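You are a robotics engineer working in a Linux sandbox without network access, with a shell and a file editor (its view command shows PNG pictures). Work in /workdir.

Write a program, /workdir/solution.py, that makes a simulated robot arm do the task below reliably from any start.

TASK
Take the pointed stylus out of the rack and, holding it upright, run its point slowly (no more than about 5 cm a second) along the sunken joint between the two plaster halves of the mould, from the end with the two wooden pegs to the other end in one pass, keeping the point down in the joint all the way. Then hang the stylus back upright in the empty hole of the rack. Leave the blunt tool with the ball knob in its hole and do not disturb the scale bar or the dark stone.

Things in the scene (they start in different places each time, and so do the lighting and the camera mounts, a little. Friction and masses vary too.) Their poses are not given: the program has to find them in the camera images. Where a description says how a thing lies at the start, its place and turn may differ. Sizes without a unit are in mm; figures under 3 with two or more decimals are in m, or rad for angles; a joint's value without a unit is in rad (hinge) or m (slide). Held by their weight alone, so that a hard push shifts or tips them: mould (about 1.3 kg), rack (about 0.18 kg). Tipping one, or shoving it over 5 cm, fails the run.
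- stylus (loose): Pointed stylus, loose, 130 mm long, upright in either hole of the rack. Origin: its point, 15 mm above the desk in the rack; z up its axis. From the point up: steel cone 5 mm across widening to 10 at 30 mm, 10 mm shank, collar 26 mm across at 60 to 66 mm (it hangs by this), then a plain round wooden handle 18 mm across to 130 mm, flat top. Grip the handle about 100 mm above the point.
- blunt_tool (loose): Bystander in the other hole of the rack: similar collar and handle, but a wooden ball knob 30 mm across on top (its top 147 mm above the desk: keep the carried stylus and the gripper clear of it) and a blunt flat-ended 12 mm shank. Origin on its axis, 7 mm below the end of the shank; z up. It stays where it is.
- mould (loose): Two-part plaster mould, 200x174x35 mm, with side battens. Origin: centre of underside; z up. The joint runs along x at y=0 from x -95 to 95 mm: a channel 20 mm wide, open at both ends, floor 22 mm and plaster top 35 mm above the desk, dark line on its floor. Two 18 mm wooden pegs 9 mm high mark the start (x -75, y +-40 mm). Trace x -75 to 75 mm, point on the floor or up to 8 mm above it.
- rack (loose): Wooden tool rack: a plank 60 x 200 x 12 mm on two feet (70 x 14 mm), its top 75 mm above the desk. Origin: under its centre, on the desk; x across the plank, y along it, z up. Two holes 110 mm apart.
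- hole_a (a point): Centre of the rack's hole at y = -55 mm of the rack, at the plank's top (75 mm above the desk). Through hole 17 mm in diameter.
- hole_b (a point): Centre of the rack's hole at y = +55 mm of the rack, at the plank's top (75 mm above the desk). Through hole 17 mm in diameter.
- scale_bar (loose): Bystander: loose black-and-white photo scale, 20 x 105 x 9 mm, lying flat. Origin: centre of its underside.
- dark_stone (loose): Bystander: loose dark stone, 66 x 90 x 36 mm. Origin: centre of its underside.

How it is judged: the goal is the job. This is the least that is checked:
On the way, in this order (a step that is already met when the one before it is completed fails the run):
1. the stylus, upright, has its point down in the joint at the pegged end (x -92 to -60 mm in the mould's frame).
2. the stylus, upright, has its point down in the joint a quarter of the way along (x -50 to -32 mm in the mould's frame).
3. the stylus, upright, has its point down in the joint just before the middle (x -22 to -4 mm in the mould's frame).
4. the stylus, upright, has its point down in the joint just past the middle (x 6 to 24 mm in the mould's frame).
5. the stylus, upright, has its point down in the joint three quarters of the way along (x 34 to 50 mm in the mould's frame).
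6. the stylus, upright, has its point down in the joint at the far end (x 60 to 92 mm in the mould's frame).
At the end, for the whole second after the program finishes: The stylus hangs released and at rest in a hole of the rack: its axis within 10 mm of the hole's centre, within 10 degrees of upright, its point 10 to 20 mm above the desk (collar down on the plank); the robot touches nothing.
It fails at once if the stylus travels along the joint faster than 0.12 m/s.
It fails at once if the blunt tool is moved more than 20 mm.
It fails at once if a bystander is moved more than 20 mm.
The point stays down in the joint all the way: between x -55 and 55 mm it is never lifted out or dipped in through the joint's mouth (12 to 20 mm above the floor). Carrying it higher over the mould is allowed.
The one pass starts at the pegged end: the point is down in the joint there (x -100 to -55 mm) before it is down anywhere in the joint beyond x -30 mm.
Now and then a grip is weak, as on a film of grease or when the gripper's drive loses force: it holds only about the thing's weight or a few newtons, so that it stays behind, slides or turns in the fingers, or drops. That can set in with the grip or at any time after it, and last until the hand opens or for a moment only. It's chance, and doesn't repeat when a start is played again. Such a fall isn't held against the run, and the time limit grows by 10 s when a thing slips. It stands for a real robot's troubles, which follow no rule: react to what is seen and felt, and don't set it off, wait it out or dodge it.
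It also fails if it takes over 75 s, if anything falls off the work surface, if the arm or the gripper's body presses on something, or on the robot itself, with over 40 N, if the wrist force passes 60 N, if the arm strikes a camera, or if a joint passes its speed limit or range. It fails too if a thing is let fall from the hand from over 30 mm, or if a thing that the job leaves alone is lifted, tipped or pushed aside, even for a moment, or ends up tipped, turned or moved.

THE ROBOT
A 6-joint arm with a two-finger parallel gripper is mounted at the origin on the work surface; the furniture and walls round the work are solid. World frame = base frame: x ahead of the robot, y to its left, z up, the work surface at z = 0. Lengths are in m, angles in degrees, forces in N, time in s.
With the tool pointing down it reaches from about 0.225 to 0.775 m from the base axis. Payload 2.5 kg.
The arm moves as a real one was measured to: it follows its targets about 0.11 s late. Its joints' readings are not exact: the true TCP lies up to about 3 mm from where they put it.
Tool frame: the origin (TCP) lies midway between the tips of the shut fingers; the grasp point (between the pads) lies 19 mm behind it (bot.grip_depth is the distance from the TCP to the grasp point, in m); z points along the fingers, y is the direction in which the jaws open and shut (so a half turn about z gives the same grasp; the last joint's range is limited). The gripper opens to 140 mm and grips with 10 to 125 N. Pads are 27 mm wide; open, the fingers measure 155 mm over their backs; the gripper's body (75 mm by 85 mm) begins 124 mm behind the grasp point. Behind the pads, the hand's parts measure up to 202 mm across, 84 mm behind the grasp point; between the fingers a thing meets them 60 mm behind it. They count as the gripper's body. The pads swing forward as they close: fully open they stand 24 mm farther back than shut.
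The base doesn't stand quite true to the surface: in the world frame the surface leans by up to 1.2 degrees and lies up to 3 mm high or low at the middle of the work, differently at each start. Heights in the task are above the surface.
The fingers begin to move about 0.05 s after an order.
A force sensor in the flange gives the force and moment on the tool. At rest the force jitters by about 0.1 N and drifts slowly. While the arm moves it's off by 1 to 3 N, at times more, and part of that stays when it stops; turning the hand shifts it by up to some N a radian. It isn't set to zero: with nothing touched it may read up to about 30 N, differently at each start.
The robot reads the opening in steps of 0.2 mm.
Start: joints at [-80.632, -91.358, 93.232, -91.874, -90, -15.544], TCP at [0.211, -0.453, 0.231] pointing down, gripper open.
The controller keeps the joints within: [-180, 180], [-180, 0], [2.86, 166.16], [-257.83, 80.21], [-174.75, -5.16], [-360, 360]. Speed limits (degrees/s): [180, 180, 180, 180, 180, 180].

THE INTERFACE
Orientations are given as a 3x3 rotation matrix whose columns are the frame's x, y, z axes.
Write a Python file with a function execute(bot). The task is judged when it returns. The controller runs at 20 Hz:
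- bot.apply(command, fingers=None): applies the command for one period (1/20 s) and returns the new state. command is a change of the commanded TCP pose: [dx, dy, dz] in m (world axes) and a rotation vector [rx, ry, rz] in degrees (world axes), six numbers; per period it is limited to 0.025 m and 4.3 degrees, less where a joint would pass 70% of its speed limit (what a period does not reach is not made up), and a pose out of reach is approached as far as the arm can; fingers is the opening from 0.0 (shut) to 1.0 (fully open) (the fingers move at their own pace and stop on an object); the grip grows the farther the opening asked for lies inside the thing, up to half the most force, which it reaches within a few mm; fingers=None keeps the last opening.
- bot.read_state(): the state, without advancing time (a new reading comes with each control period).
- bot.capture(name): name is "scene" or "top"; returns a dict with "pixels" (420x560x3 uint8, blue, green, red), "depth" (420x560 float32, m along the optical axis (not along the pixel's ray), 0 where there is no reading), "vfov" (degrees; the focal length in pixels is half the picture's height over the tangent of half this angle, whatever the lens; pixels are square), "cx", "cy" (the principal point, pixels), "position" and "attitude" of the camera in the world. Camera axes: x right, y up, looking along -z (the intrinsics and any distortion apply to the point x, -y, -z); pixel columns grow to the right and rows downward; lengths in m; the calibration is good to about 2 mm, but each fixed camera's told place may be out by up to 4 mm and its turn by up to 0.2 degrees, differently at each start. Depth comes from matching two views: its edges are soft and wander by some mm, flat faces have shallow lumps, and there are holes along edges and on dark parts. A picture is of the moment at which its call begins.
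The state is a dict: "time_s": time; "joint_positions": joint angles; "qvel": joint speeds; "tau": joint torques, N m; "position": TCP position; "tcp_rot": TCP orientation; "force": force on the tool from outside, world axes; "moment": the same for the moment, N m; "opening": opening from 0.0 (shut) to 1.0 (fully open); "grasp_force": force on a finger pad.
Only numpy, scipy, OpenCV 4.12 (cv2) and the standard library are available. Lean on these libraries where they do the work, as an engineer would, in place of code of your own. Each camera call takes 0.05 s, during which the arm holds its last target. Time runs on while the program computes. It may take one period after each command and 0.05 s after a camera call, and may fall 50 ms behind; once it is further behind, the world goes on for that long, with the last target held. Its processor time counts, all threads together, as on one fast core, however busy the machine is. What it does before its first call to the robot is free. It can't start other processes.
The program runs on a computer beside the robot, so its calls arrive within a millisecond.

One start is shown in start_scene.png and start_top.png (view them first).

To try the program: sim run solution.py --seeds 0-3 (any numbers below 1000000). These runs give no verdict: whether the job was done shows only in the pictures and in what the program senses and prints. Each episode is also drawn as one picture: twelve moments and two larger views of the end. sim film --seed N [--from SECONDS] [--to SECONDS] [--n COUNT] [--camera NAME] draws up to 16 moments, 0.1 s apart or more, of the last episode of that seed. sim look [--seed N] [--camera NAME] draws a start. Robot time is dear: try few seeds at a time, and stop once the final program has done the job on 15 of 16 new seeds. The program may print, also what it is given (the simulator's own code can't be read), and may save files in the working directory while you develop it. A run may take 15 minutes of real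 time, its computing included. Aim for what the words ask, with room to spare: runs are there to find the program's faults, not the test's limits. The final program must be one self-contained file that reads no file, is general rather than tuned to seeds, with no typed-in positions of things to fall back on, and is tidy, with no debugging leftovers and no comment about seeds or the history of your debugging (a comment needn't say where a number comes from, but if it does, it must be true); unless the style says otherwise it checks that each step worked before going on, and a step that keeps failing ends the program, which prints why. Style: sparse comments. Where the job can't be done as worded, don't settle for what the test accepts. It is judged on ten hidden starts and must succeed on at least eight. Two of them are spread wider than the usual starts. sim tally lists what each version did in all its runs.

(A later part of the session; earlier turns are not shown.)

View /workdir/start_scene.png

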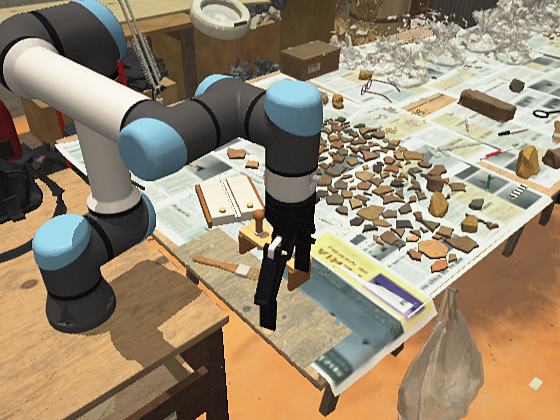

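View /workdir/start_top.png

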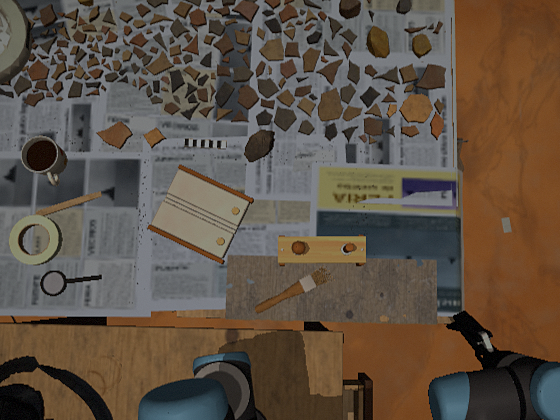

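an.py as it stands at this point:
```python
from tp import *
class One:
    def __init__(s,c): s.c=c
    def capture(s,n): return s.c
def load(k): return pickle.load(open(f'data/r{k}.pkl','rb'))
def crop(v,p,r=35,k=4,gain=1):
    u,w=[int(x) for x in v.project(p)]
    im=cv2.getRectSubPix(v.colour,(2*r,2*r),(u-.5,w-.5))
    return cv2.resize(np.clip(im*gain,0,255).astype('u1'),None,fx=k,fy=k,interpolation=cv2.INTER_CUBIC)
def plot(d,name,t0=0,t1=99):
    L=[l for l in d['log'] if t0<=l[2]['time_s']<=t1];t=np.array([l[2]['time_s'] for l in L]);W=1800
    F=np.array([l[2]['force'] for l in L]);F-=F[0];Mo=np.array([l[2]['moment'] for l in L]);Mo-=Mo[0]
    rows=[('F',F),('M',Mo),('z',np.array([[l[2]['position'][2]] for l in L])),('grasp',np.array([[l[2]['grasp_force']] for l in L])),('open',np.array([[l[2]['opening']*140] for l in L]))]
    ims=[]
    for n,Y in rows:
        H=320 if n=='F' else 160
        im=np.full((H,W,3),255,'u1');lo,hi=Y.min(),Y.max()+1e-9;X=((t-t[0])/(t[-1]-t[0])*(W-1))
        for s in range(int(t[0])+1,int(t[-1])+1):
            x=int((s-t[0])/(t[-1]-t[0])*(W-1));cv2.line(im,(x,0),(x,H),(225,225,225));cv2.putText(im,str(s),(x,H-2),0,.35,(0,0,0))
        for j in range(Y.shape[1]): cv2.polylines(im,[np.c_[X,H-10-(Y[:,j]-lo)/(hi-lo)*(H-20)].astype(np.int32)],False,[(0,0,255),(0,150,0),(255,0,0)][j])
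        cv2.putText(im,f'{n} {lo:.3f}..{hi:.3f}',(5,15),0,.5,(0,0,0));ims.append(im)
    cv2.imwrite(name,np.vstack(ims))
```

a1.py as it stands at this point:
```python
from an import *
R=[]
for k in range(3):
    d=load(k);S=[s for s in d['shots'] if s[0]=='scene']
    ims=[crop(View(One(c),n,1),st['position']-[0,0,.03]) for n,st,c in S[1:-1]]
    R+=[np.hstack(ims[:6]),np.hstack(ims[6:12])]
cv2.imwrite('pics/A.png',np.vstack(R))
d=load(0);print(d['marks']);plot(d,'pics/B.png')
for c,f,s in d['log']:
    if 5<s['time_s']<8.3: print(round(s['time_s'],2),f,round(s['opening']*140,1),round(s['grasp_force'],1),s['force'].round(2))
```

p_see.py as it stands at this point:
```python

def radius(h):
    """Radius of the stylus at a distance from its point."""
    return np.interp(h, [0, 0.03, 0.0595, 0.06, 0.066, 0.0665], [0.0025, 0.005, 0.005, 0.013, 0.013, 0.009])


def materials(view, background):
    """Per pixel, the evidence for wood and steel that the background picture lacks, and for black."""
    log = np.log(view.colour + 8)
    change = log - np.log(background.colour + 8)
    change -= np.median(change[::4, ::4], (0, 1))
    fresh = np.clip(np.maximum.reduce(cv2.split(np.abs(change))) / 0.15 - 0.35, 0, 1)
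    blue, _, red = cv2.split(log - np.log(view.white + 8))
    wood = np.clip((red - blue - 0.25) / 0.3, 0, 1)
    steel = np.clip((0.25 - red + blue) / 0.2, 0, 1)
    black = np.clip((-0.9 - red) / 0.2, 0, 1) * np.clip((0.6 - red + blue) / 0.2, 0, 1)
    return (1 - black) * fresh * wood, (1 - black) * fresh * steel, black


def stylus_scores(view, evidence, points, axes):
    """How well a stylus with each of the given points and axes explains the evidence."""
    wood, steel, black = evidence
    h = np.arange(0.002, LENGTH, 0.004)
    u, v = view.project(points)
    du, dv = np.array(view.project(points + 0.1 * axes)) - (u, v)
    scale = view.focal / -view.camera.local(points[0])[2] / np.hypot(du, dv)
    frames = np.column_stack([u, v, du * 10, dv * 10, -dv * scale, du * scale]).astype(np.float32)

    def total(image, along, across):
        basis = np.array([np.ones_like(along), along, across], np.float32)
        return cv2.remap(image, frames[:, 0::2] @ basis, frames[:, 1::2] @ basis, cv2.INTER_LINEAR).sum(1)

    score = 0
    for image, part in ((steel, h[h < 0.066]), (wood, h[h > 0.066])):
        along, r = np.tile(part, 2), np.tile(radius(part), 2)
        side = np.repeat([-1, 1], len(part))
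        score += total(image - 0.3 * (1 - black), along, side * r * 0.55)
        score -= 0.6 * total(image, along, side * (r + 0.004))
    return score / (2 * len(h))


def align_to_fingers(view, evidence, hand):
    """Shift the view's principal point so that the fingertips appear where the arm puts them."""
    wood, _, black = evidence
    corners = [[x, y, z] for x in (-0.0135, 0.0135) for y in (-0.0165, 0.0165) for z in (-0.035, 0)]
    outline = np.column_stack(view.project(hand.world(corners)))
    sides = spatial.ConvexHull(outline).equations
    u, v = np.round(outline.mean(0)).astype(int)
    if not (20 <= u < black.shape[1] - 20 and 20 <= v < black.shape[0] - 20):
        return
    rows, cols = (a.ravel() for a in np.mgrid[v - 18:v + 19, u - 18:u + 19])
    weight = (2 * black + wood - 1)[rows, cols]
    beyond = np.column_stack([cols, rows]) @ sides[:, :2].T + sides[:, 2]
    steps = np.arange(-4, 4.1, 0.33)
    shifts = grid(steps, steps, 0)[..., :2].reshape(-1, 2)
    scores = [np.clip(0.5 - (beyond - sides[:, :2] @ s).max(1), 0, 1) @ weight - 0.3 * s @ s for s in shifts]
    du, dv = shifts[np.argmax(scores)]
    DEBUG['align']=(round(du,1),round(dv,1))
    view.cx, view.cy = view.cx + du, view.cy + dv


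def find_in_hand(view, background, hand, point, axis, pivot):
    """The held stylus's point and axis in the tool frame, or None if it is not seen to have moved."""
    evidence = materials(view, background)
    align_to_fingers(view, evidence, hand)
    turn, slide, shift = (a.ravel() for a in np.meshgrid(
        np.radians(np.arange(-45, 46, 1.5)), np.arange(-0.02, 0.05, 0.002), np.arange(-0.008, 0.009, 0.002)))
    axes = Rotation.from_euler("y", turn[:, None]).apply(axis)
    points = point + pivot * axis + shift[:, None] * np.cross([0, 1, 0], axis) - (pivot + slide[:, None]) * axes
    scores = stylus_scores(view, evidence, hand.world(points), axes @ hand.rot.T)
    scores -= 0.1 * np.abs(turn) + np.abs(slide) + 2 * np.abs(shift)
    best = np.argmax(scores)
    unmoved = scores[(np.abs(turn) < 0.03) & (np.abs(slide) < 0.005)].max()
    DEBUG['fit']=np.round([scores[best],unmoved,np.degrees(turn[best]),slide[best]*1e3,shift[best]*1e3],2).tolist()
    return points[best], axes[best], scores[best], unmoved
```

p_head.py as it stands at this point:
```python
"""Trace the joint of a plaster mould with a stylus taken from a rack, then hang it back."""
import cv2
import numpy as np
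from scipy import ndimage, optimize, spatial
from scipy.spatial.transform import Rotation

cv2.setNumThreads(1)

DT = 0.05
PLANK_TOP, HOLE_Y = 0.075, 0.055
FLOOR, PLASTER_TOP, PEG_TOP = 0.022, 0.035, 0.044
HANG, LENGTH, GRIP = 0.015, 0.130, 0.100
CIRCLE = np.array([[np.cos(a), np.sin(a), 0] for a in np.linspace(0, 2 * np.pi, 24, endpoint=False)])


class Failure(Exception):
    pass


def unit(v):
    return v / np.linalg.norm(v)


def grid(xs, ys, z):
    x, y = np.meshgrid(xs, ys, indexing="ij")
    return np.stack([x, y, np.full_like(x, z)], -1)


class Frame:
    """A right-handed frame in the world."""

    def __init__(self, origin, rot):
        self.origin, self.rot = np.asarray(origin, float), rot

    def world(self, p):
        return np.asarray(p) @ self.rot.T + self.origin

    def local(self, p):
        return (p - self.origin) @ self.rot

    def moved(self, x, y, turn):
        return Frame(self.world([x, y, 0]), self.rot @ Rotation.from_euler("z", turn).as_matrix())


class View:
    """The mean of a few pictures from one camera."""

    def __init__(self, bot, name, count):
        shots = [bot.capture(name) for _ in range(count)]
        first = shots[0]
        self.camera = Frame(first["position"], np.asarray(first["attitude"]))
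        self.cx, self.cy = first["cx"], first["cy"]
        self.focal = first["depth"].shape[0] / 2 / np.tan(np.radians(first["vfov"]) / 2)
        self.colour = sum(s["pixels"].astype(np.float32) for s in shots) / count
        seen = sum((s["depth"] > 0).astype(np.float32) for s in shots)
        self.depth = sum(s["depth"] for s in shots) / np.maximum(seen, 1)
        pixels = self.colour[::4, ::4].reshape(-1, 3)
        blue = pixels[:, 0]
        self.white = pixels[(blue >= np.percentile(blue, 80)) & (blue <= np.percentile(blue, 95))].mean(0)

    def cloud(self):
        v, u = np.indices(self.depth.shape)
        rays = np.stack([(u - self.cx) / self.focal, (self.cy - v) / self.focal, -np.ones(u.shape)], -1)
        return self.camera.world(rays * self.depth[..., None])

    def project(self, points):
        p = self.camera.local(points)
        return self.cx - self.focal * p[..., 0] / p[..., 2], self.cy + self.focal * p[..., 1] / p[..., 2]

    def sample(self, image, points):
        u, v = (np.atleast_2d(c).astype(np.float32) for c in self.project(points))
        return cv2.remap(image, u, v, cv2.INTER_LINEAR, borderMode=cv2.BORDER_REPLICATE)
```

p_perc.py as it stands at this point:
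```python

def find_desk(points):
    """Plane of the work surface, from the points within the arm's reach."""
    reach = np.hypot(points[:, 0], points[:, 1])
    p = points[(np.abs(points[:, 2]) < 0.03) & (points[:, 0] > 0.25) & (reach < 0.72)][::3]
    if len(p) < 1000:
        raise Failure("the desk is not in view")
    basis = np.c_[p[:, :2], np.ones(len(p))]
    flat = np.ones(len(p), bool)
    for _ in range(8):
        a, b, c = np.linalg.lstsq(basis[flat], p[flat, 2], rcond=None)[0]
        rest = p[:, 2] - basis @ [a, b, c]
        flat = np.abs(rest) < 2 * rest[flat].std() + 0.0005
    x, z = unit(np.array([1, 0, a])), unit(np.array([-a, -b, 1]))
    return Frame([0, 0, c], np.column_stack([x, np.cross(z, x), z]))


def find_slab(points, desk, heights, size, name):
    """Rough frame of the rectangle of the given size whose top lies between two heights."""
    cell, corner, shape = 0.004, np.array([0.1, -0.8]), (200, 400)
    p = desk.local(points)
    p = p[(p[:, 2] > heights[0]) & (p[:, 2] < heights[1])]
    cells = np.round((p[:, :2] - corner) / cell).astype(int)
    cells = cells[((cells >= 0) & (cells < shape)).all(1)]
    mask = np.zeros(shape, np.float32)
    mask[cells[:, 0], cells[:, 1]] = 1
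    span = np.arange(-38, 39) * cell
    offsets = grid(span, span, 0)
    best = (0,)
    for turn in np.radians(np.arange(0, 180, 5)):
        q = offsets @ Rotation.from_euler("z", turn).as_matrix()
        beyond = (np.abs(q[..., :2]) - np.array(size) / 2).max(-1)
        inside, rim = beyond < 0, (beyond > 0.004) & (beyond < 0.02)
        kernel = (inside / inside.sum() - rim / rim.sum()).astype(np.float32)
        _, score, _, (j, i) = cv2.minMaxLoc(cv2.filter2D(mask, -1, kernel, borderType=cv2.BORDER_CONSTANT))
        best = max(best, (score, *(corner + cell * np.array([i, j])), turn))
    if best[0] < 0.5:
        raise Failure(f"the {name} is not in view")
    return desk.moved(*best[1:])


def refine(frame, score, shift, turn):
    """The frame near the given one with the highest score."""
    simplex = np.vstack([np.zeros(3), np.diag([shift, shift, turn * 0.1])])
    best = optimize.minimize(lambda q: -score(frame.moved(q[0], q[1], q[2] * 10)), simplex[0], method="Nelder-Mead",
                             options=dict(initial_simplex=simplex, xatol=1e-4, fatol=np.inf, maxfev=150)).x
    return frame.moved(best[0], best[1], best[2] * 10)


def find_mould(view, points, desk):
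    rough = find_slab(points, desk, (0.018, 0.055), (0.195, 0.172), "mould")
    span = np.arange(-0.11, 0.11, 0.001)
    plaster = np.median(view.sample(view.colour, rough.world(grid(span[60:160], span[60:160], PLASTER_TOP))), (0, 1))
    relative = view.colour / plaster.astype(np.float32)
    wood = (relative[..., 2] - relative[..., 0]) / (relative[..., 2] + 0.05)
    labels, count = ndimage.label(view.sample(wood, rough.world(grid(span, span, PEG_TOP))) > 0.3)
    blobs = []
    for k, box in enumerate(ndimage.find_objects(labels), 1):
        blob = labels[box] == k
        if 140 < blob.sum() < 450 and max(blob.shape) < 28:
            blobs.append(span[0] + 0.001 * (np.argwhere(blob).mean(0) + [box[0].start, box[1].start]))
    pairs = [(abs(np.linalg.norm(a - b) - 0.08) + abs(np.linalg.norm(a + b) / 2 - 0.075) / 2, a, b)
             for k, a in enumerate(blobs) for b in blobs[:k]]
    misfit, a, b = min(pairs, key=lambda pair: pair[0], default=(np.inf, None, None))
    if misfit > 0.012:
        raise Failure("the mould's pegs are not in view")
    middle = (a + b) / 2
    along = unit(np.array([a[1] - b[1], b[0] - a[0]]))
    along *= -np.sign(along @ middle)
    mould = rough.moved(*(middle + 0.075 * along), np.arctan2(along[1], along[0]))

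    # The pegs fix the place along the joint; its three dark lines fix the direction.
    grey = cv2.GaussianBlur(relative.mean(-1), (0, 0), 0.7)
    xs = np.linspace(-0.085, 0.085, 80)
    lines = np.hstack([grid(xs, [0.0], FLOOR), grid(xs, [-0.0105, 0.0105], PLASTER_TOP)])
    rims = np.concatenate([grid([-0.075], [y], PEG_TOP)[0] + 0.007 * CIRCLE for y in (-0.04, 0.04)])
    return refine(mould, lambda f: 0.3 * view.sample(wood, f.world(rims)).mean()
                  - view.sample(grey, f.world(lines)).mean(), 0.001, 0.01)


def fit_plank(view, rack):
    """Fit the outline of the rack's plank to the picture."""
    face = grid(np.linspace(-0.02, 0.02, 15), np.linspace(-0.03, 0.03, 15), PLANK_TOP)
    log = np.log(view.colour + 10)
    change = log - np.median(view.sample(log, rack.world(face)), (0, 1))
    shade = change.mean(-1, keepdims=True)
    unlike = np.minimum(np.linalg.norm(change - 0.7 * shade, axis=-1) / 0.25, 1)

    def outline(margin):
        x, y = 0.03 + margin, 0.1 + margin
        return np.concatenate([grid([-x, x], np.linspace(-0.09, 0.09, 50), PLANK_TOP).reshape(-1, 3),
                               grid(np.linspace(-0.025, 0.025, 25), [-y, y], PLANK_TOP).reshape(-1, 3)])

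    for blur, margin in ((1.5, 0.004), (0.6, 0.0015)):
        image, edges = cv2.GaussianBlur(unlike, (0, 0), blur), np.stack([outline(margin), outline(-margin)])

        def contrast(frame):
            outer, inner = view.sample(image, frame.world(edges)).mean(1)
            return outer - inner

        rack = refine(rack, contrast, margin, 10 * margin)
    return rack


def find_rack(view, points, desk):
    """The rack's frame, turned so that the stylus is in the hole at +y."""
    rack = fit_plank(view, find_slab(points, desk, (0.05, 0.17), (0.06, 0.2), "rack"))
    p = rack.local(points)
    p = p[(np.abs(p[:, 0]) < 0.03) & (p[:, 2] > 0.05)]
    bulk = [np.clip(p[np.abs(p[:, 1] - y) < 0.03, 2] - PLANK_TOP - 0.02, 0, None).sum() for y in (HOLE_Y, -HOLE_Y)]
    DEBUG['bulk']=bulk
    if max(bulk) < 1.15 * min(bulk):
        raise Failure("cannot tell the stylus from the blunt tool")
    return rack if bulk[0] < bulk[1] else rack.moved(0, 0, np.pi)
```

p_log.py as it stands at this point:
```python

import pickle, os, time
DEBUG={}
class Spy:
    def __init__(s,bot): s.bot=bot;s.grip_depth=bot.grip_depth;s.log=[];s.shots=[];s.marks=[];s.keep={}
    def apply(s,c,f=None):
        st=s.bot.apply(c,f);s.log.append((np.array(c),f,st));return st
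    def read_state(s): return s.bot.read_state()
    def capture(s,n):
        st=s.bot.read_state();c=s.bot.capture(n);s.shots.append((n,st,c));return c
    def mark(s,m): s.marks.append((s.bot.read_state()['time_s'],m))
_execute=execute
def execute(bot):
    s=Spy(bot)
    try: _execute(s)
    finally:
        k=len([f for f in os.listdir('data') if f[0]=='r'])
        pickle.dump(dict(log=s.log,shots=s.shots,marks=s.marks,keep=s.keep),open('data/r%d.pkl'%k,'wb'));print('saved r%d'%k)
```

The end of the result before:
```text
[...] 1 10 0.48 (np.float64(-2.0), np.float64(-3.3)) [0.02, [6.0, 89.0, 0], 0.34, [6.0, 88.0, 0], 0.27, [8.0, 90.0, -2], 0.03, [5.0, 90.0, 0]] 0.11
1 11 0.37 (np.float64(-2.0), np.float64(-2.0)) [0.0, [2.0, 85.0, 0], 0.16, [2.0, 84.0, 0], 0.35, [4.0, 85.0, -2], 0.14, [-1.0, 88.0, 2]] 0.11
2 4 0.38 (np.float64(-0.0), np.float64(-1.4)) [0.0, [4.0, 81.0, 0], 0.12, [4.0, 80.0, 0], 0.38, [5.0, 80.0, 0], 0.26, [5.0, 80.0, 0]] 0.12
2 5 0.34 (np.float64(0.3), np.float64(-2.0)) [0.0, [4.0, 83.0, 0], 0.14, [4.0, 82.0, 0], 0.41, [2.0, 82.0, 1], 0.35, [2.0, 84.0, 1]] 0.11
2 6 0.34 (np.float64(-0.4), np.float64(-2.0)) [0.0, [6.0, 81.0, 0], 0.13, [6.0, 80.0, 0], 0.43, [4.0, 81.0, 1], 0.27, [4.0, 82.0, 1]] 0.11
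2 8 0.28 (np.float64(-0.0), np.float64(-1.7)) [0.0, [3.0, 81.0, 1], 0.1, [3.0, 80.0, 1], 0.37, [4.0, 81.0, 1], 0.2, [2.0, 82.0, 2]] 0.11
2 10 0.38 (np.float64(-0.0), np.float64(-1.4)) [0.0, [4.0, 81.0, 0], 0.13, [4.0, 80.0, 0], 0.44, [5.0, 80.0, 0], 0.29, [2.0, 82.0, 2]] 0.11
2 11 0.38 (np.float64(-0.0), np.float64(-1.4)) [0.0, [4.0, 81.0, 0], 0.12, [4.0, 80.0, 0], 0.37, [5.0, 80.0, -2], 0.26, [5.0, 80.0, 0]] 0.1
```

```bash
cd /workdir; cat > a4.py <<'E'
from an import *
exec(open('p_see.py').read())
R=[]
for k in range(3):
    d=load(k);S=[s for s in d['shots'] if s[0]=='scene'];a=[]
    for i,j in ((1,8),(4,8),(5,2),(8,2)):
        n,st,c=S[i];v=View(One(c),n,1);hand=Frame(st['position'],st['tcp_rot']);v.colour=v.colour/1.2
        o=st['opening']*.07
        it=[hand.world([[x,y,0] for x,y in((-.0135,s*o),(.0135,s*o),(.0135,s*(o+.0075)),(-.0135,s*(o+.0075)))]) for s in(1,-1)]
        it+=[hand.world(CIRCLE*r+[0,0,z]) for r,z in((.013,.015),(.009,-.049),(.0025,.081))]
        a.append(draw(v,it,st['position']-[0,0,.015],r=26,k=8))
    R.append(np.hstack(a))
cv2.imwrite('pics/A.png',np.vstack(R))
E
python3 a4.py
```

View /workdir/pics/A.png

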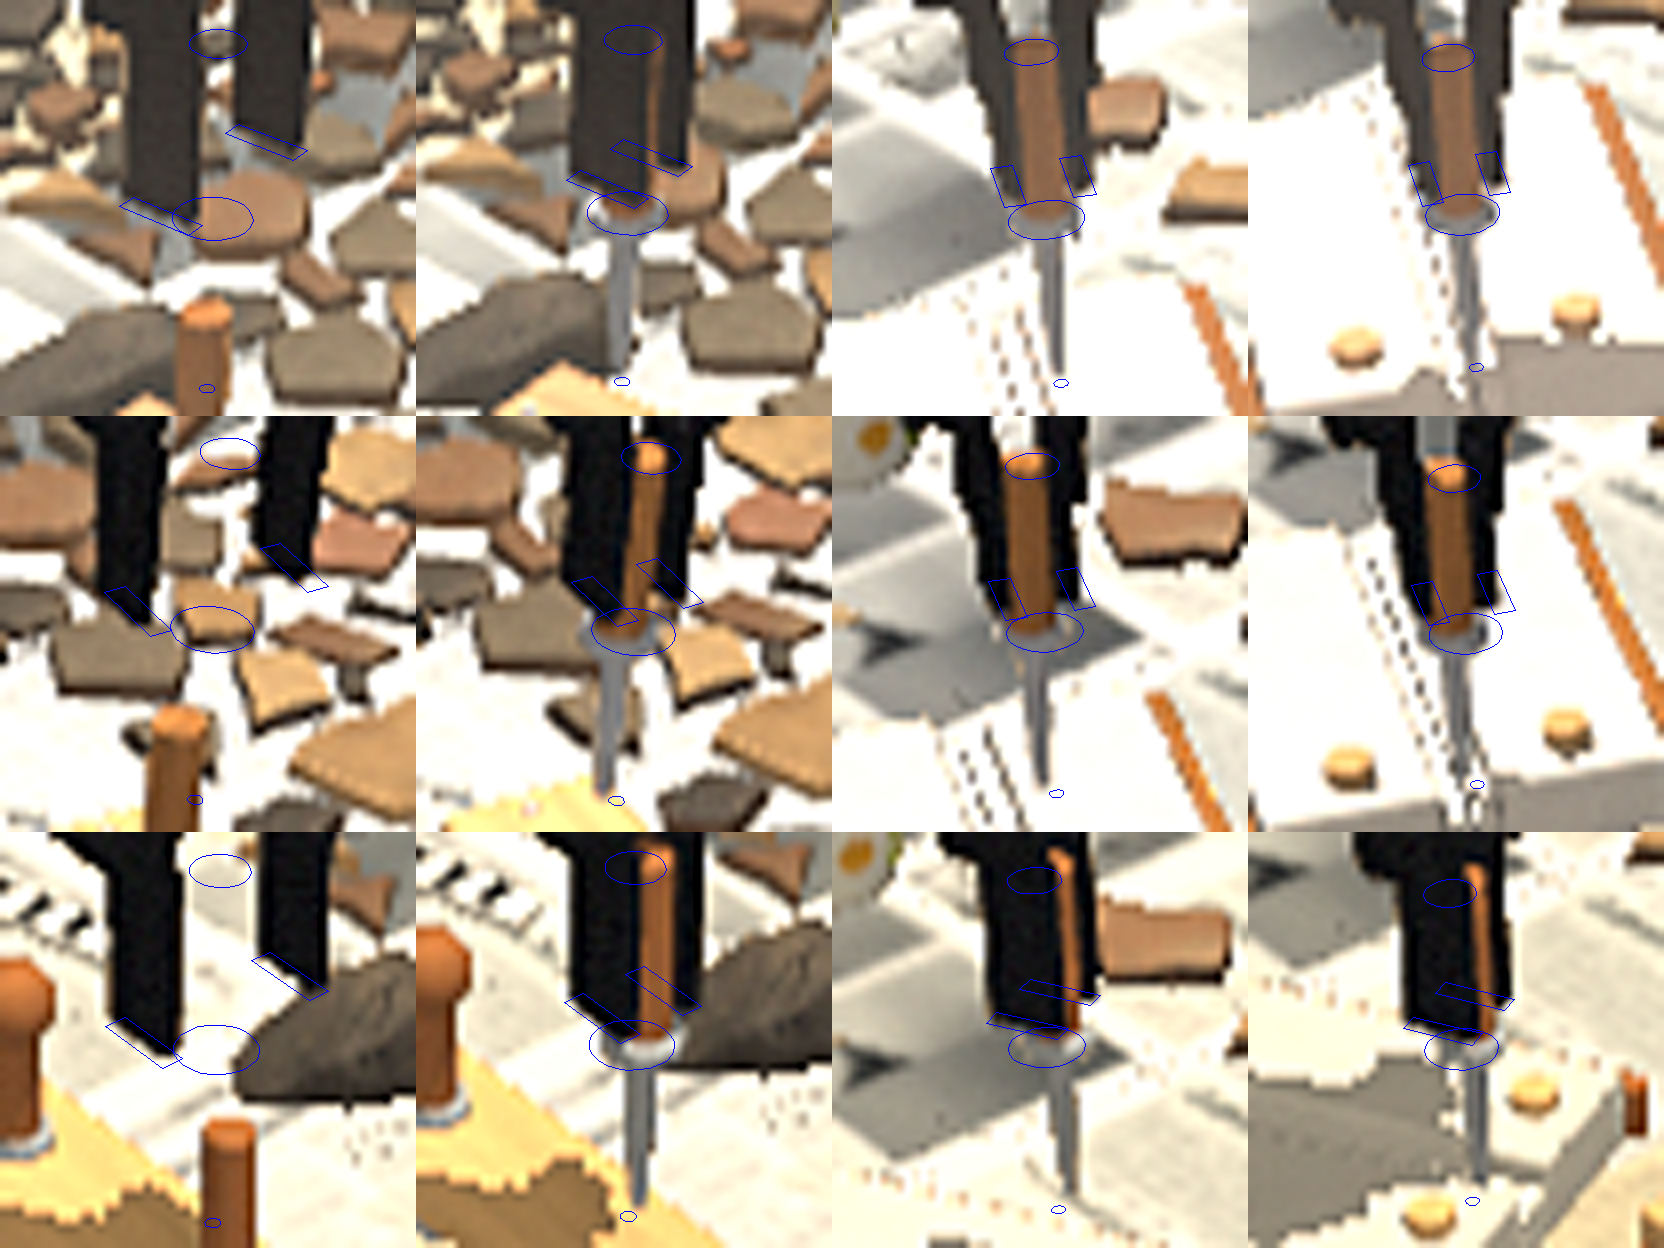

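```bash
cd /workdir; python3 - <<'E'
s=open('p_see.py').read()
s=s[:s.index('def align_to_fingers')]
s+='''def find_in_hand(view, background, hand, hold):
    """The hold as it is seen, or None if the stylus is not seen to have slid or turned between the pads."""
    turn, slide, shift = (a.ravel() for a in np.meshgrid(
        np.radians(np.arange(-45, 46, 1.5)), np.arange(-0.02, 0.05, 0.002), np.arange(-0.01, 0.011, 0.002)))
    axes = Rotation.from_euler("y", turn[:, None]).apply(hold.axis)
    points = hold.point + hold.pivot * hold.axis - (hold.pivot + slide[:, None]) * axes
    # The sideways shift takes up the error in the camera's pose.
    sideways = unit(np.cross(hand.rot @ hold.axis, hand.origin - view.camera.origin))
    scores = stylus_scores(view, materials(view, background),
                           hand.world(points) + shift[:, None] * sideways, axes @ hand.rot.T)
    scores -= 0.15 * np.abs(turn) + np.abs(slide) + np.abs(shift)
    best = np.argmax(scores)
    unmoved = scores[(np.abs(turn) < 0.03) & (np.abs(slide) < 0.009)].max()
    print('  hand',np.round([scores[best],unmoved,np.degrees(turn[best]),slide[best]*1e3,shift[best]*1e3],2)) #DBG
    if scores[best] < max(unmoved + 0.025, 0.12):
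        return None
    return Hold(points[best], axes[best], hold.pivot + slide[best])


def hangs(view, rack):
    """Whether the stylus's handle stands up from its hole."""
    p = rack.local(view.cloud()[view.depth > 0])
    near = np.hypot(p[:, 0], p[:, 1] - HOLE_Y) < 0.016
    print('  hangs',np.count_nonzero(near & (p[:, 2] > PLANK_TOP + 0.035) & (p[:, 2] < 0.17))) #DBG
    return np.count_nonzero(near & (p[:, 2] > PLANK_TOP + 0.035) & (p[:, 2] < 0.17)) >= 6


class Relief:
    """Height above the desk of whatever lay there at the start."""

    def __init__(self, view, desk, mould):
        self.desk, self.mould = desk, mould
        p = view.cloud()[view.depth > 0]
        p = desk.local(p[(p[:, 2] > -0.03) & (p[:, 2] < 0.17)])
        self.heights, self.tree = p[:, 2], spatial.cKDTree(p[:, :2], balanced_tree=False)

    def at(self, points):
        height = np.median(self.heights[self.tree.query(self.desk.local(points)[..., :2], 9)[1]], -1)
        p = self.mould.local(points)
        x, y = np.abs(p[..., 0]), np.abs(p[..., 1])
        peg = np.hypot(p[..., 0] + 0.075, y - 0.04) < 0.008
        on_mould = (x < 0.096) & (y < 0.086)
        bare = (height < 0.007) | (x < 0.112) & (y < 0.1)
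        return np.select([peg, on_mould & (y < 0.007), on_mould, bare], [PEG_TOP, FLOOR, PLASTER_TOP, 0], height)


def find_fallen(view, background, relief):
    """Point and axis of the stylus where it lies, from what has changed since the start."""
    desk = relief.desk
    evidence = materials(view, background)
    cloud = desk.local(view.cloud())
    both = (view.depth > 0) & (background.depth > 0)
    rise = cv2.blur(np.where(both, background.depth - view.depth, 0).astype(np.float32), (7, 7))
    interest = cv2.blur(evidence[0], (9, 9)) * np.clip(rise / 0.006 + 0.3, 0, 1)
    interest[(np.abs(cloud[..., 2] - 0.05) > 0.08) | (cloud[..., 0] < 0.2)] = 0

    def search(handle, yaws, span):
        dx, dy, yaw = (a.ravel() for a in np.meshgrid(span, span, yaws))
        axes = np.column_stack([np.cos(yaw), np.sin(yaw), 0 * yaw]) @ desk.rot.T
        handles = handle + np.column_stack([dx, dy, 0 * dx]) @ desk.rot.T
        scores = stylus_scores(view, evidence, handles - GRIP * axes, axes)
        k = np.argmax(scores)
        return scores[k], handles[k], yaw[k]

    finds = []
    for _ in range(3):
        u, v = cv2.minMaxLoc(interest)[3]
        cv2.circle(interest, (u, v), 14, 0, -1)
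        _, handle, yaw = search(desk.world(cloud[v, u]), np.radians(np.arange(0, 360, 6)), np.arange(-7, 8) * 0.004)
        finds.append(search(handle, yaw + np.radians(np.arange(-6, 6.1, 1)), np.arange(-5, 6) * 0.001))
    score, handle, yaw = max(finds, key=lambda find: find[0])
    print('  fallen',[round(float(f[0]),2) for f in finds],handle.round(3),np.degrees(yaw).round()) #DBG
    if score < 0.15:
        raise Failure("the stylus is nowhere to be seen")

    # It rests on what is under it with its centre of mass as low as can be.
    level, up = desk.rot @ [np.cos(yaw), np.sin(yaw), 0], desk.rot[:, 2]
    h = np.arange(0.001, LENGTH, 0.002)
    pitches = np.radians(np.arange(-30, 30.1, 0.5))
    ray = handle - view.camera.origin
    for _ in range(2):
        lowest = relief.at(handle + np.outer(h - GRIP, level)) + radius(h)
        centres = (lowest - np.outer(np.sin(pitches), h - BALANCE)).max(1)
        pitch = pitches[np.argmin(centres)]
        height = centres.min() + (GRIP - BALANCE) * np.sin(pitch)
        handle = handle + ray * (height - desk.local(handle)[2]) / (ray @ up)
    axis = np.cos(pitch) * level + np.sin(pitch) * up
    print('  rests',np.degrees(pitch),height) #DBG
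    return handle - GRIP * axis, axis

'''
open('p_see.py','w').write(s)
s=open('p_head.py').read()
s=s.replace('''import cv2
''','''from collections import namedtuple

import cv2
''').replace("HANG, LENGTH, GRIP = 0.015, 0.130, 0.100\n","""HANG, LENGTH, GRIP, BALANCE = 0.015, 0.130, 0.100, 0.055
FLANGE = 0.26  # about how far the force sensor lies behind the TCP
CARRY = 0.125  # height of the point while it is carried
RIDE = 0.0035  # height of the point above the joint's floor
TRACE_X, TRACE_SPEED = 0.080, 0.035
AJAR = 0.32
TIME_LIMIT, SLIP_ALLOWANCE = 75, 10
""").replace('''class Failure(Exception):
    pass
''','''# The stylus's point and axis in the tool frame, and how far from the point the pads hold it.
Hold = namedtuple("Hold", "point axis pivot")


class Failure(Exception):
    """The job cannot go on."""


class Setback(Exception):
    """A step went wrong, but may be tried again."""
''').replace("endpoint=False)])\n\n\n#","endpoint=False)])\n\n#")
open('p_head.py','w').write(s)
s=open('p_perc.py').read()
s=s.replace("    DEBUG['bulk']=bulk\n","    print('  bulk',np.round(bulk,1)) #DBG\n")
open('p_perc.py','w').write(s)
E
cat > p_arm.py <<'E'

class Arm:
    """Free and force-guided moves of the commanded TCP pose."""

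    def __init__(self, bot):
        self.bot = bot
        self.state = bot.read_state()
        self.position, self.rot = self.state["position"].copy(), self.state["tcp_rot"].copy()
        self.gripping = False

    @property
    def hand(self):
        return Frame(self.state["position"], self.state["tcp_rot"])

    def step(self, position=None, rot=None, fingers=None):
        position = self.position if position is None else position
        rot = self.rot if rot is None else rot
        turn = Rotation.from_matrix(rot @ self.rot.T).as_rotvec(degrees=True)
        self.state = self.bot.apply(np.r_[position - self.position, turn], fingers)
        self.position, self.rot = position, rot
        if self.gripping and self.state["opening"] < 0.05:
            self.gripping = False
            raise Setback("the stylus has left the fingers")

    def wait(self, seconds, fingers=None):
        """Hold still; returns the force and moment at rest."""
        readings = []
        for _ in range(round(seconds / DT)):
            self.step(fingers=fingers)
            readings.append([self.state["force"], self.state["moment"]])
        return np.mean(readings[-3:], 0)

    def settle(self):
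        """Wait for the arm, and make up any part of a command that the controller cut off."""
        for _ in range(4):
            rest = self.wait(0.25)
            position, rot, hand = self.position, self.rot, self.hand
            turn = Rotation.from_matrix(rot @ hand.rot.T).magnitude()
            if np.linalg.norm(position - hand.origin) < 0.002 and turn < 0.01:
                return rest
            if np.abs(self.state["qvel"]).max() < 0.5:
                print('  resync',position-hand.origin,turn) #DBG
                self.position, self.rot = hand.origin, hand.rot
                self.move(position, rot)
        raise Setback("the arm does not reach its target")

    def move(self, position, rot=None, speed=0.35, fingers=None, bulge=0):
        """Go smoothly to a pose, along a line or, with a bulge, a parabola."""
        start, first = self.position, self.rot
        turn = Rotation.from_matrix((first if rot is None else rot) @ first.T).as_rotvec()
        distance = np.linalg.norm(position - start) + 2 * np.linalg.norm(bulge)
        seconds = max(np.pi / 2 * max(distance / speed, np.linalg.norm(turn) / 1.4), np.sqrt(4 * distance), 0.15)
        steps = int(np.ceil(seconds / DT))
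        forces = [self.state["force"]]
        for s in (1 - np.cos(np.pi * np.arange(1, steps + 1) / steps)) / 2:
            self.step(start + s * (position - start) + 4 * s * (1 - s) * bulge,
                      Rotation.from_rotvec(s * turn).as_matrix() @ first, fingers)
            forces = forces[-4:] + [self.state["force"]]
            if np.linalg.norm(forces[-1] - forces[0]) > 15:
                self.stop(unit(forces[-1] - forces[0]) * 0.004)
                raise Setback("the hand ran into something")

    def stop(self, back):
        self.step(self.state["position"] + back)

    def side_force(self, rest, reach):
        """Level force on something `reach` below the TCP, from the moment, which is the less noisy."""
        moment = self.state["moment"] - rest[1]
        return np.array([-moment[1], moment[0], 0]) / (reach - FLANGE * self.rot[2, 2])

    def give(self, rest, reach):
        """A small level step that yields to a side force."""
        force = self.side_force(rest, reach)
        size = np.linalg.norm(force)
        return force / size * min(0.0006, 0.001 * (size - 0.25)) if size > 0.25 else np.zeros(3)

    def press(self, direction, legs, rest, reach=None):
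        """Advance by (distance, speed) legs until blocked; returns where, or None. Yields sideways given a reach."""
        steps = [d / n for d, n in ((d, int(np.ceil(d / v / DT))) for d, v in legs if d > 0) for _ in range(n)]
        for length in steps + [0, 0, 0]:
            aside = 0 if reach is None else self.give(rest, reach)
            self.step(self.position + length * direction + aside)
            if (rest[0] - self.state["force"]) @ direction > 2.5:
                contact, target = self.state["position"], self.position
                self.stop(-0.0005 * direction)
                if (rest[0] - self.state["force"]) @ direction > 2:
                    return contact
                print('  false contact') #DBG
                self.step(target)
        return None

    def feel_wall(self, direction, limit, rest, reach):
        """Creep sideways until the stylus touches something; returns where, or None."""
        for k in range(int(limit / 0.0006)):
            self.step(self.position + 0.0006 * direction)
            if k > 1 and -self.side_force(rest, reach) @ direction > 0.4:
                contact = self.state["position"]
                self.stop(-0.0005 * direction)
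                return contact
        return None

    def facing(self, approach, jaws):
        """The tool orientation, of the two for a grasp, that keeps the last joint nearer mid-range."""
        rot = np.column_stack([np.cross(jaws, approach), jaws, approach])
        before = self.rot[:, 1]
        yaw = np.degrees(np.arctan2(before[0] * jaws[1] - before[1] * jaws[0], before[:2] @ jaws[:2]))
        other = yaw - 180 * np.sign(yaw)
        last = self.state["joint_positions"][5]
        if abs(other) + 0.3 * abs(last - other) < abs(yaw) + 0.3 * abs(last - yaw):
            rot = rot * [-1, -1, 1]
        return rot

E
cat > p_job.py <<'E'

class Job:
    def __init__(self, bot):
        self.bot, self.arm = bot, Arm(bot)
        self.home = self.arm.hand
        self.first_view = view = View(bot, "top", 5)
        points = view.cloud()[view.depth > 0]
        self.desk = find_desk(points)
        self.mould = find_mould(view, points, self.desk)
        self.rack = find_rack(view, points, self.desk)
        self.up = self.desk.rot[:, 2]
        self.backgrounds = [View(bot, "scene", 1)]
        self.hole = self.rack.world([0, HOLE_Y, PLANK_TOP])
        self.hold = None
        self.in_rack, self.traced = True, False
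        bot.keep=dict(m=(self.mould.origin,self.mould.rot),r=(self.rack.origin,self.rack.rot),desk=(self.desk.origin,self.desk.rot)) #DBG

    def height(self, position):
        return self.desk.local(position)[2]

    def at_height(self, position, height):
        return position + (height - self.height(position)) * self.up

    def point(self, tcp=None):
        return (self.arm.position if tcp is None else tcp) + self.arm.rot @ self.hold.point

    def reach(self):
        return -self.arm.rot[2] @ self.hold.point

    def upright(self, rot):
        """The orientation nearest to the given one in which the stylus is upright."""
        return Rotation.align_vectors([self.up], [rot @ self.hold.axis])[0].as_matrix() @ rot

    def place_point(self, target, rot=None, **how):
        rot = self.arm.rot if rot is None else rot
        self.arm.move(target - rot @ self.hold.point, rot, **how)

    def rise(self, height):
        """Lift the stylus's point, or the empty hand, straight up to at least a height."""
        lift = height - self.height(self.point() if self.arm.gripping else self.arm.position)
        if lift > 0.002:
            self.arm.move(self.arm.position + lift * self.up, speed=0.2)

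    def carry(self, target, rot):
        """Carry the stylus to above a target, round the blunt tool."""
        self.rise(CARRY)
        start, end = self.point(), self.at_height(target, CARRY)
        knob = self.rack.world([0, -HOLE_Y, CARRY])
        s = np.linspace(0, 1, 50)[:, None]
        side = np.cross(self.up, end - start)
        side /= max(np.linalg.norm(side), 1e-6)
        for width in np.outer(np.arange(0, 0.2, 0.01), [1, -1]).ravel():
            path = start + s * (end - start) + 4 * s * (1 - s) * width * side
            if np.linalg.norm((path - knob)[:, :2], axis=1).min() > 0.07:
                return self.place_point(end, rot, bulge=width * side)
        self.rise(CARRY + 0.07)
        self.place_point(self.at_height(target, CARRY + 0.07), rot)
        self.place_point(end)

    def has_slipped(self):
        """Look at the stylus in the hand, and update the hold if it has moved."""
        view, hand = View(self.bot, "scene", 1), self.arm.hand
        u, v = np.clip(view.project(hand.world(self.hold.point / 2)), 25, None).astype(int)
        behind = 0.04 - view.camera.local(hand.origin)[2]
        background = max(self.backgrounds,
                         key=lambda b: np.count_nonzero(b.depth[v - 25:v + 25, u - 20:u + 20] > behind))
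        seen = find_in_hand(view, background, hand, self.hold)
        self.backgrounds.append(view)
        self.hold = seen or self.hold
        return seen is not None

    def grip(self, rest=None):
        """Close on the handle; given the forces at rest, let the hand follow it sideways."""
        arm = self.arm
        for opening in np.arange(0.23, 0.10, -0.01):
            aside = 0 if rest is None else arm.rot[:, 1] * (arm.give(rest, 0) @ arm.rot[:, 1])
            arm.step(arm.position + aside, fingers=opening)
        arm.wait(0.25, fingers=0.0)
        print('  grip',round(arm.state['opening']*140,1),round(arm.state['grasp_force'],1)) #DBG
        if not 0.09 < arm.state["opening"] < 0.16:
            arm.wait(0.3, fingers=AJAR)
            raise Setback("the fingers did not close on the handle")
        arm.gripping = True

    def release(self):
        self.arm.gripping = False
        for opening in (0.125, 0.135, 0.145, 0.16, 0.2, AJAR, AJAR, AJAR):
            self.arm.step(fingers=opening)

    def take(self):
        arm = self.arm
        stickout = GRIP - self.bot.grip_depth
        grasp = self.at_height(self.hole, HANG + stickout)
        self.rise(0.17)
        arm.move(self.at_height(grasp, 0.175), arm.facing(-self.up, self.rack.rot[:, 1]), speed=0.45, fingers=AJAR)
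        rest = arm.settle()
        self.backgrounds.append(View(self.bot, "scene", 1))
        self.in_rack = False
        if arm.press(-self.up, [(0.015, 0.1), (0.015, 0.04), (0.049, 0.08)], rest) is not None:
            raise Setback("the fingers met something above the rack")
        rest = arm.settle()
        self.grip(rest)
        print('  gave',(self.rack.local(arm.position)-self.rack.local(grasp)).round(4)) #DBG
        self.hole = self.at_height(arm.position, PLANK_TOP)
        self.hold = Hold(np.array([0, 0, stickout]), np.array([0, 0, -1.0]), GRIP)
        try:
            if arm.press(self.up, [(0.004, 0.04), (0.062, 0.08)], rest + [-3 * self.up, np.zeros(3)], 0.03) is not None:
                raise Setback("the stylus jams in its hole")
        except Setback:
            self.in_rack = not arm.gripping
            raise

    def enter_joint(self):
        """Lower the point into the pegged end of the joint and centre it there by touch."""
        arm, across = self.arm, self.mould.rot[:, 1]
        self.carry(self.mould.world([-TRACE_X, 0, 0]), self.upright(arm.facing(-self.up, self.mould.rot[:, 0])))
        arm.settle()
        if self.has_slipped():
            raise Setback("the stylus has slipped in the fingers")
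        for y in (0, 0.008, -0.008):
            self.place_point(self.mould.world([-TRACE_X, y, PLASTER_TOP + 0.014]), speed=0.15)
            rest = arm.settle()
            floor = arm.press(-self.up, [(0.019, 0.018), (0.015, 0.01)], rest)
            if floor is None:
                raise Setback("the floor of the joint was not felt")
            print('  floor',self.mould.local(self.point(floor)).round(4)) #DBG
            if self.height(self.point(floor)) < PLASTER_TOP - 0.005:
                break
            self.rise(PLASTER_TOP + 0.014)
        else:
            raise Setback("the point does not go into the joint")
        start = floor + RIDE * self.up
        arm.move(start)
        rest = arm.wait(0.3)
        left = arm.feel_wall(across, 0.017, rest, self.reach())
        if left is not None:
            arm.move(left - 0.009 * across)
            arm.wait(0.2)
        right = None if left is None else arm.feel_wall(-across, 0.012, rest, self.reach())
        if right is None or (left - right) @ across < 0.011:
            arm.move(start)
            raise Setback("the sides of the joint were not felt")
        print('  walls',(left-start)@across,(right-start)@across) #DBG
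        arm.move(start + across * (((left + right) / 2 - start) @ across))

    def trace(self):
        arm, along, across = self.arm, self.mould.rot[:, 0], self.mould.rot[:, 1]
        self.enter_joint()
        rest = arm.wait(0.3)
        start = arm.position
        speeds = np.convolve(np.ones(round(2 * TRACE_X / TRACE_SPEED / DT)), np.ones(5))
        for length in speeds / speeds.sum() * 2 * TRACE_X:
            force = arm.state["force"] - rest[0]
            if -arm.side_force(rest, self.reach()) @ along > 4:
                arm.stop(-0.002 * along)
                raise Setback("the point is stuck in the joint")
            aside = across * (arm.give(rest, self.reach()) @ across)
            ease = 0.0002 * self.up * (force @ self.up > 3)
            arm.step(arm.position + length * along + aside + ease)
        arm.settle()
        drift = self.mould.local(arm.position) - self.mould.local(start)
        print('  drift',drift.round(4)) #DBG
        if abs(drift[1]) > 0.012 or drift[2] > 0.005:
            raise Setback("the point did not follow the joint")
        self.traced = True

    def hang(self, rot=None):
        """Hang the stylus in its hole and let go."""
        arm = self.arm
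        rot = arm.facing(-self.up, self.rack.rot[:, 1]) if rot is None else rot
        self.carry(self.hole, self.upright(rot))
        arm.settle()
        for _ in range(3):
            if not self.has_slipped():
                break
            self.place_point(self.at_height(self.hole, CARRY), self.upright(arm.rot))
            arm.settle()
        jaws = arm.rot[:, 1]
        loose = np.cross(jaws, self.up)
        for a, b in ((0, 0), (1, 0), (-1, 0), (0, 1), (0, -1), (2, 0), (-2, 0), (1, 1), (-1, -1), (1, -1), (-1, 1)):
            self.place_point(self.hole + 0.008 * (a * loose + b * jaws) + 0.012 * self.up, speed=0.15)
            rest = arm.settle()
            seat = arm.press(-self.up, [(0.022, 0.018), (0.040, 0.045), (0.035, 0.014)], rest, self.reach() / 2)
            if seat is not None: print('  seat',self.rack.local(self.point(seat)).round(4)) #DBG
            if seat is None or self.height(self.point(seat)) < HANG + 0.03:
                break
            self.rise(self.height(self.point(seat)) + 0.006)
        else:
            raise Setback("the point does not go into the hole")
        self.release()
        arm.move(arm.position - 0.03 * arm.rot[:, 2] + 0.045 * self.up, speed=0.2)
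        self.in_rack = seat is not None

    def survey(self):
        """Move the arm out of the way and look whether the stylus hangs in the rack."""
        arm = self.arm
        self.rise(0.18)
        if arm.rot[2, 2] > -0.95:
            arm.move(self.at_height(arm.position, 0.23), arm.facing(-self.up, unit(self.desk.rot[:, :2] @ arm.rot[:2, 1])))
        arm.move(self.home.origin, arm.facing(self.home.rot[:, 2], self.home.rot[:, 1]), speed=0.48, fingers=1.0)
        arm.settle()
        view = View(self.bot, "top", 4)
        rack = fit_plank(view, self.rack)
        shift = rack.world([0, HOLE_Y, 0]) - self.rack.world([0, HOLE_Y, 0])
        print('  rack shift',shift.round(4)) #DBG
        if np.linalg.norm(shift) > 0.002:
            self.rack, self.hole = rack, self.hole + shift
        self.in_rack = hangs(view, self.rack)
        return view

    def choose_pickup(self, point, axis, relief):
        """A slanted grasp of the lying stylus, which leaves less to turn to get it upright."""
        jaws = unit(np.cross(self.up, axis))
        level = np.cross(jaws, self.up)
        options = []
        for pivot, slant in itertools.product((0.1, 0.09, 0.11, 0.118), np.radians([35, 25, 15])):
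            approach = -np.cos(slant) * self.up - np.sin(slant) * level
            centre = point + pivot * axis
            corner = 0.0135 * np.sin(slant)
            tcp = centre + approach * np.clip((self.height(centre) - relief.at(centre) - corner - 0.003), 0, 0.012)
            wrist = np.linalg.norm((tcp - 0.35 * approach)[:2])
            hand = Frame(tcp, np.column_stack([np.cross(jaws, approach), jaws, approach]))
            for opening in (AJAR, 0.22):
                body = np.array([[x, side * (0.07 * opening + y), -z] for x in (-0.013, 0, 0.013) for side in (-1, 1)
                                 for z, width in ((0, 0.008), (0.03, 0.012), (0.07, 0.03), (0.11, 0.05))
                                 for y in (0, width)])
                body = hand.world(body)
                overlap = max(0, (relief.at(body) - self.desk.local(body)[:, 2]).max())
                cost = (100 * overlap + 20 * max(0.3 - wrist, wrist - 0.82, 0)
                        + 8 * abs(pivot - 0.1) - slant - 2 * opening)
                options.append((cost, tcp, approach, opening, pivot))
        return (*min(options, key=lambda option: option[0])[1:], jaws)

    def choose_lean(self):
        """Orientation for hanging a stylus that is held at a slant: within reach, clear of the blunt tool."""
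        arm, camera = self.arm, self.backgrounds[0].camera.origin
        upright = self.upright(arm.rot)

        def cost(yaw):
            rot = Rotation.from_rotvec(yaw * self.up).as_matrix() @ upright
            lean = unit(-rot[:2, 2])
            wrist = np.linalg.norm((self.hole - 0.35 * rot[:, 2])[:2])
            return (30 * max(0.34 - wrist, wrist - 0.72, 0) + 10 * max(-lean @ self.rack.rot[:2, 1] - 0.1, 0)
                    + 1.5 * (lean @ unit((camera - self.hole)[:2])) ** 2 + 0.3 * abs(yaw)
                    + 0.02 * max(abs(arm.state["joint_positions"][5] - np.degrees(yaw)) - 200, 0))

        return Rotation.from_rotvec(min(np.radians(np.arange(-170, 171, 10)), key=cost) * self.up).as_matrix() @ upright

    def retrieve(self, view):
        """Pick up the fallen stylus and hang it in the rack."""
        arm = self.arm
        relief = Relief(self.first_view, self.desk, self.mould)
        point, axis = find_fallen(view, self.first_view, relief)
        if not 0.25 < np.linalg.norm((point + GRIP * axis)[:2]) < 0.76:
            raise Failure("the stylus has fallen out of reach")
        tcp, approach, opening, pivot, jaws = self.choose_pickup(point, axis, relief)
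        rot = arm.facing(approach, jaws)
        above = tcp - 0.03 * approach
        arm.move(self.at_height(above, 0.19), rot, speed=0.48, fingers=opening)
        arm.move(above, speed=0.25)
        rest = arm.settle()
        contact = arm.press(approach, [(0.015, 0.03), (0.015, 0.015)], rest)
        print('  pickup',tcp.round(3),approach.round(2),opening,pivot,None if contact is None else (contact-tcp)@approach) #DBG
        if contact is not None:
            arm.move(contact - 0.003 * approach)
        self.grip()
        self.hold = Hold(arm.hand.local(point) * [1, 0, 1], unit(axis @ rot * [1, 0, 1]), pivot)
        self.rise(0.06)
        lean = self.choose_lean()
        level = np.column_stack([np.cross(rot[:, 1], -self.up), rot[:, 1], -self.up])
        arm.move(self.at_height(arm.position, 0.25), level)
        self.place_point(self.at_height(self.hole, 0.19), lean, speed=0.45)
        self.place_point(self.at_height(self.hole, CARRY))
        self.hang(lean)

    def advance(self):
        """Do the next step; returns whether the job is done."""
        if self.arm.gripping:
            self.hang(None if self.hold.axis[2] < -0.9 else self.arm.rot)
        elif self.in_rack and not self.traced:
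            self.take()
            self.trace()
        else:
            view = self.survey()
            if not self.in_rack:
                self.retrieve(view)
            else:
                return self.traced
        return False


def execute(bot):
    try:
        job = Job(bot)
        setbacks = 0
        while True:
            try:
                bot.mark('advance') #DBG
                if job.advance():
                    print("Done: the joint is traced and the stylus hangs in the rack.")
                    return
            except Setback as why:
                setbacks += 1
                print(f"Setback at {job.arm.state['time_s']:.1f} s: {why}.")
                if setbacks > 5:
                    raise Failure(f"too many setbacks, the last: {why}")
            if job.arm.state["time_s"] > TIME_LIMIT + SLIP_ALLOWANCE * setbacks:
                raise Failure("out of time")
    except Failure as why:
        print(f"Stopped: {why}.")
E
sed -i 's/^from collections import namedtuple/import itertools\nfrom collections import namedtuple/' p_head.py
cat > build.sh <<'E'
cat p_head.py p_perc.py p_see.py p_arm.py p_job.py > all.py
grep -v '#DBG' all.py > solution.py
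cat all.py p_log.py > dev.py
E
python3 - <<'E'
s=open('/workdir/p_log.py').read()
s=s.replace("""k=len([f for f in os.listdir('data') if f[0]=='r'])""","k=int(time.time()*100)%10**7").replace("r%d.pkl","r%d.pkl")
open('/workdir/p_log.py','w').write(s)
E
sh build.sh; sim run dev.py --seeds 3-6
```

```text
seed 3: ran (31.23 s, 0.38 s of it while the program computed)
  peaks (forces smoothed over 0.04 s; joint_speed as a share of its limit): {'wrist_N': 11.89, 'joint_speed': 0.27}
  printed:
      bulk [1.9 4. ]
      grip 15.9 60.7
      gave [ 0.      0.     -0.0002]
      hand [0.24 0.24 3.   8.   6.  ]
      floor [-0.08   -0.0001  0.0226]
      walls 0.005379304257177612 -0.008838063218889823
      drift [ 0.16 -0.   -0.  ]
      hand [0.36 0.36 0.   4.   2.  ]
      seat [-0.0001  0.0551  0.0148]
      rack shift [ 0. -0.  0.]
      hangs 46
    Done: the joint is traced and the stylus hangs in the rack.
    saved r1799341
seed 4: ran (33.46 s, 0.36 s of it while the program computed)
  peaks (forces smoothed over 0.04 s; joint_speed as a share of its limit): {'wrist_N': 12.31, 'joint_speed': 0.25}
  printed:
      bulk [1.7 5.3]
      grip 15.9 60.7
      gave [ 0.     -0.     -0.0002]
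      hand [ 0.23  0.23 -1.5   4.   -2.  ]
      floor [-0.08   -0.0001  0.0216]
      walls 0.010079242735518716 -0.004202665364280282
      drift [ 0.16 -0.   -0.  ]
      hand [0.18 0.18 1.5  2.   0.  ]
      seat [-0.0001  0.0551  0.0148]
      rack shift [-0.0001  0.0001  0.    ]
      hangs 46
    Done: the joint is traced and the stylus hangs in the rack.
    saved r1800364
seed 5: ran (31.29 s, 0.29 s of it while the program computed)
  peaks (forces smoothed over 0.04 s; joint_speed as a share of its limit): {'wrist_N': 10.99, 'joint_speed': 0.27}
  printed:
      bulk [3.2 1.6]
      grip 16.1 60.7
      gave [ 0.      0.     -0.0002]
      hand [0.1 0.1 0.  2.  0. ]
      floor [-0.08  -0.     0.021]
      walls 0.007214058409265772 -0.00700951664347943
      drift [0.16 0.   0.  ]
      hand [0.17 0.17 1.5  2.   2.  ]
      seat [-0.0003  0.0557  0.0148]
      rack shift [0.     0.0002 0.    ]
      hangs 49
    Done: the joint is traced and the stylus hangs in the rack.
    saved r1799747
seed 6: ran (29.4 s, 0.45 s of it while the program computed)
  peaks (forces smoothed over 0.04 s; joint_speed as a share of its limit): {'wrist_N': 13.97, 'joint_speed': 0.31}
  printed:
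      bulk [3.7 1.9]
      grip 16.1 60.7
      gave [ 0.      0.     -0.0002]
      hand [ 0.24  0.24  0.   -0.    2.  ]
      floor [-0.08   -0.      0.0225]
      walls 0.005955935788569267 -0.008295120113088635
      drift [ 0.16 -0.   -0.  ]
      hand [ 0.37  0.37  0.   -2.    2.  ]
      seat [0.0002 0.0549 0.0148]
      rack shift [ 0.0001 -0.     -0.    ]
      hangs 52
    Done: the joint is traced and the stylus hangs in the rack.
    saved r1799813
seed 3 drawn, picture: /workdir/pics/film_13_3.png
seed 4 drawn, picture: /workdir/pics/film_13_4.png
seed 5 drawn, picture: /workdir/pics/film_13_5.png
seed 6 drawn, picture: /workdir/pics/film_13_6.png
4 run
```

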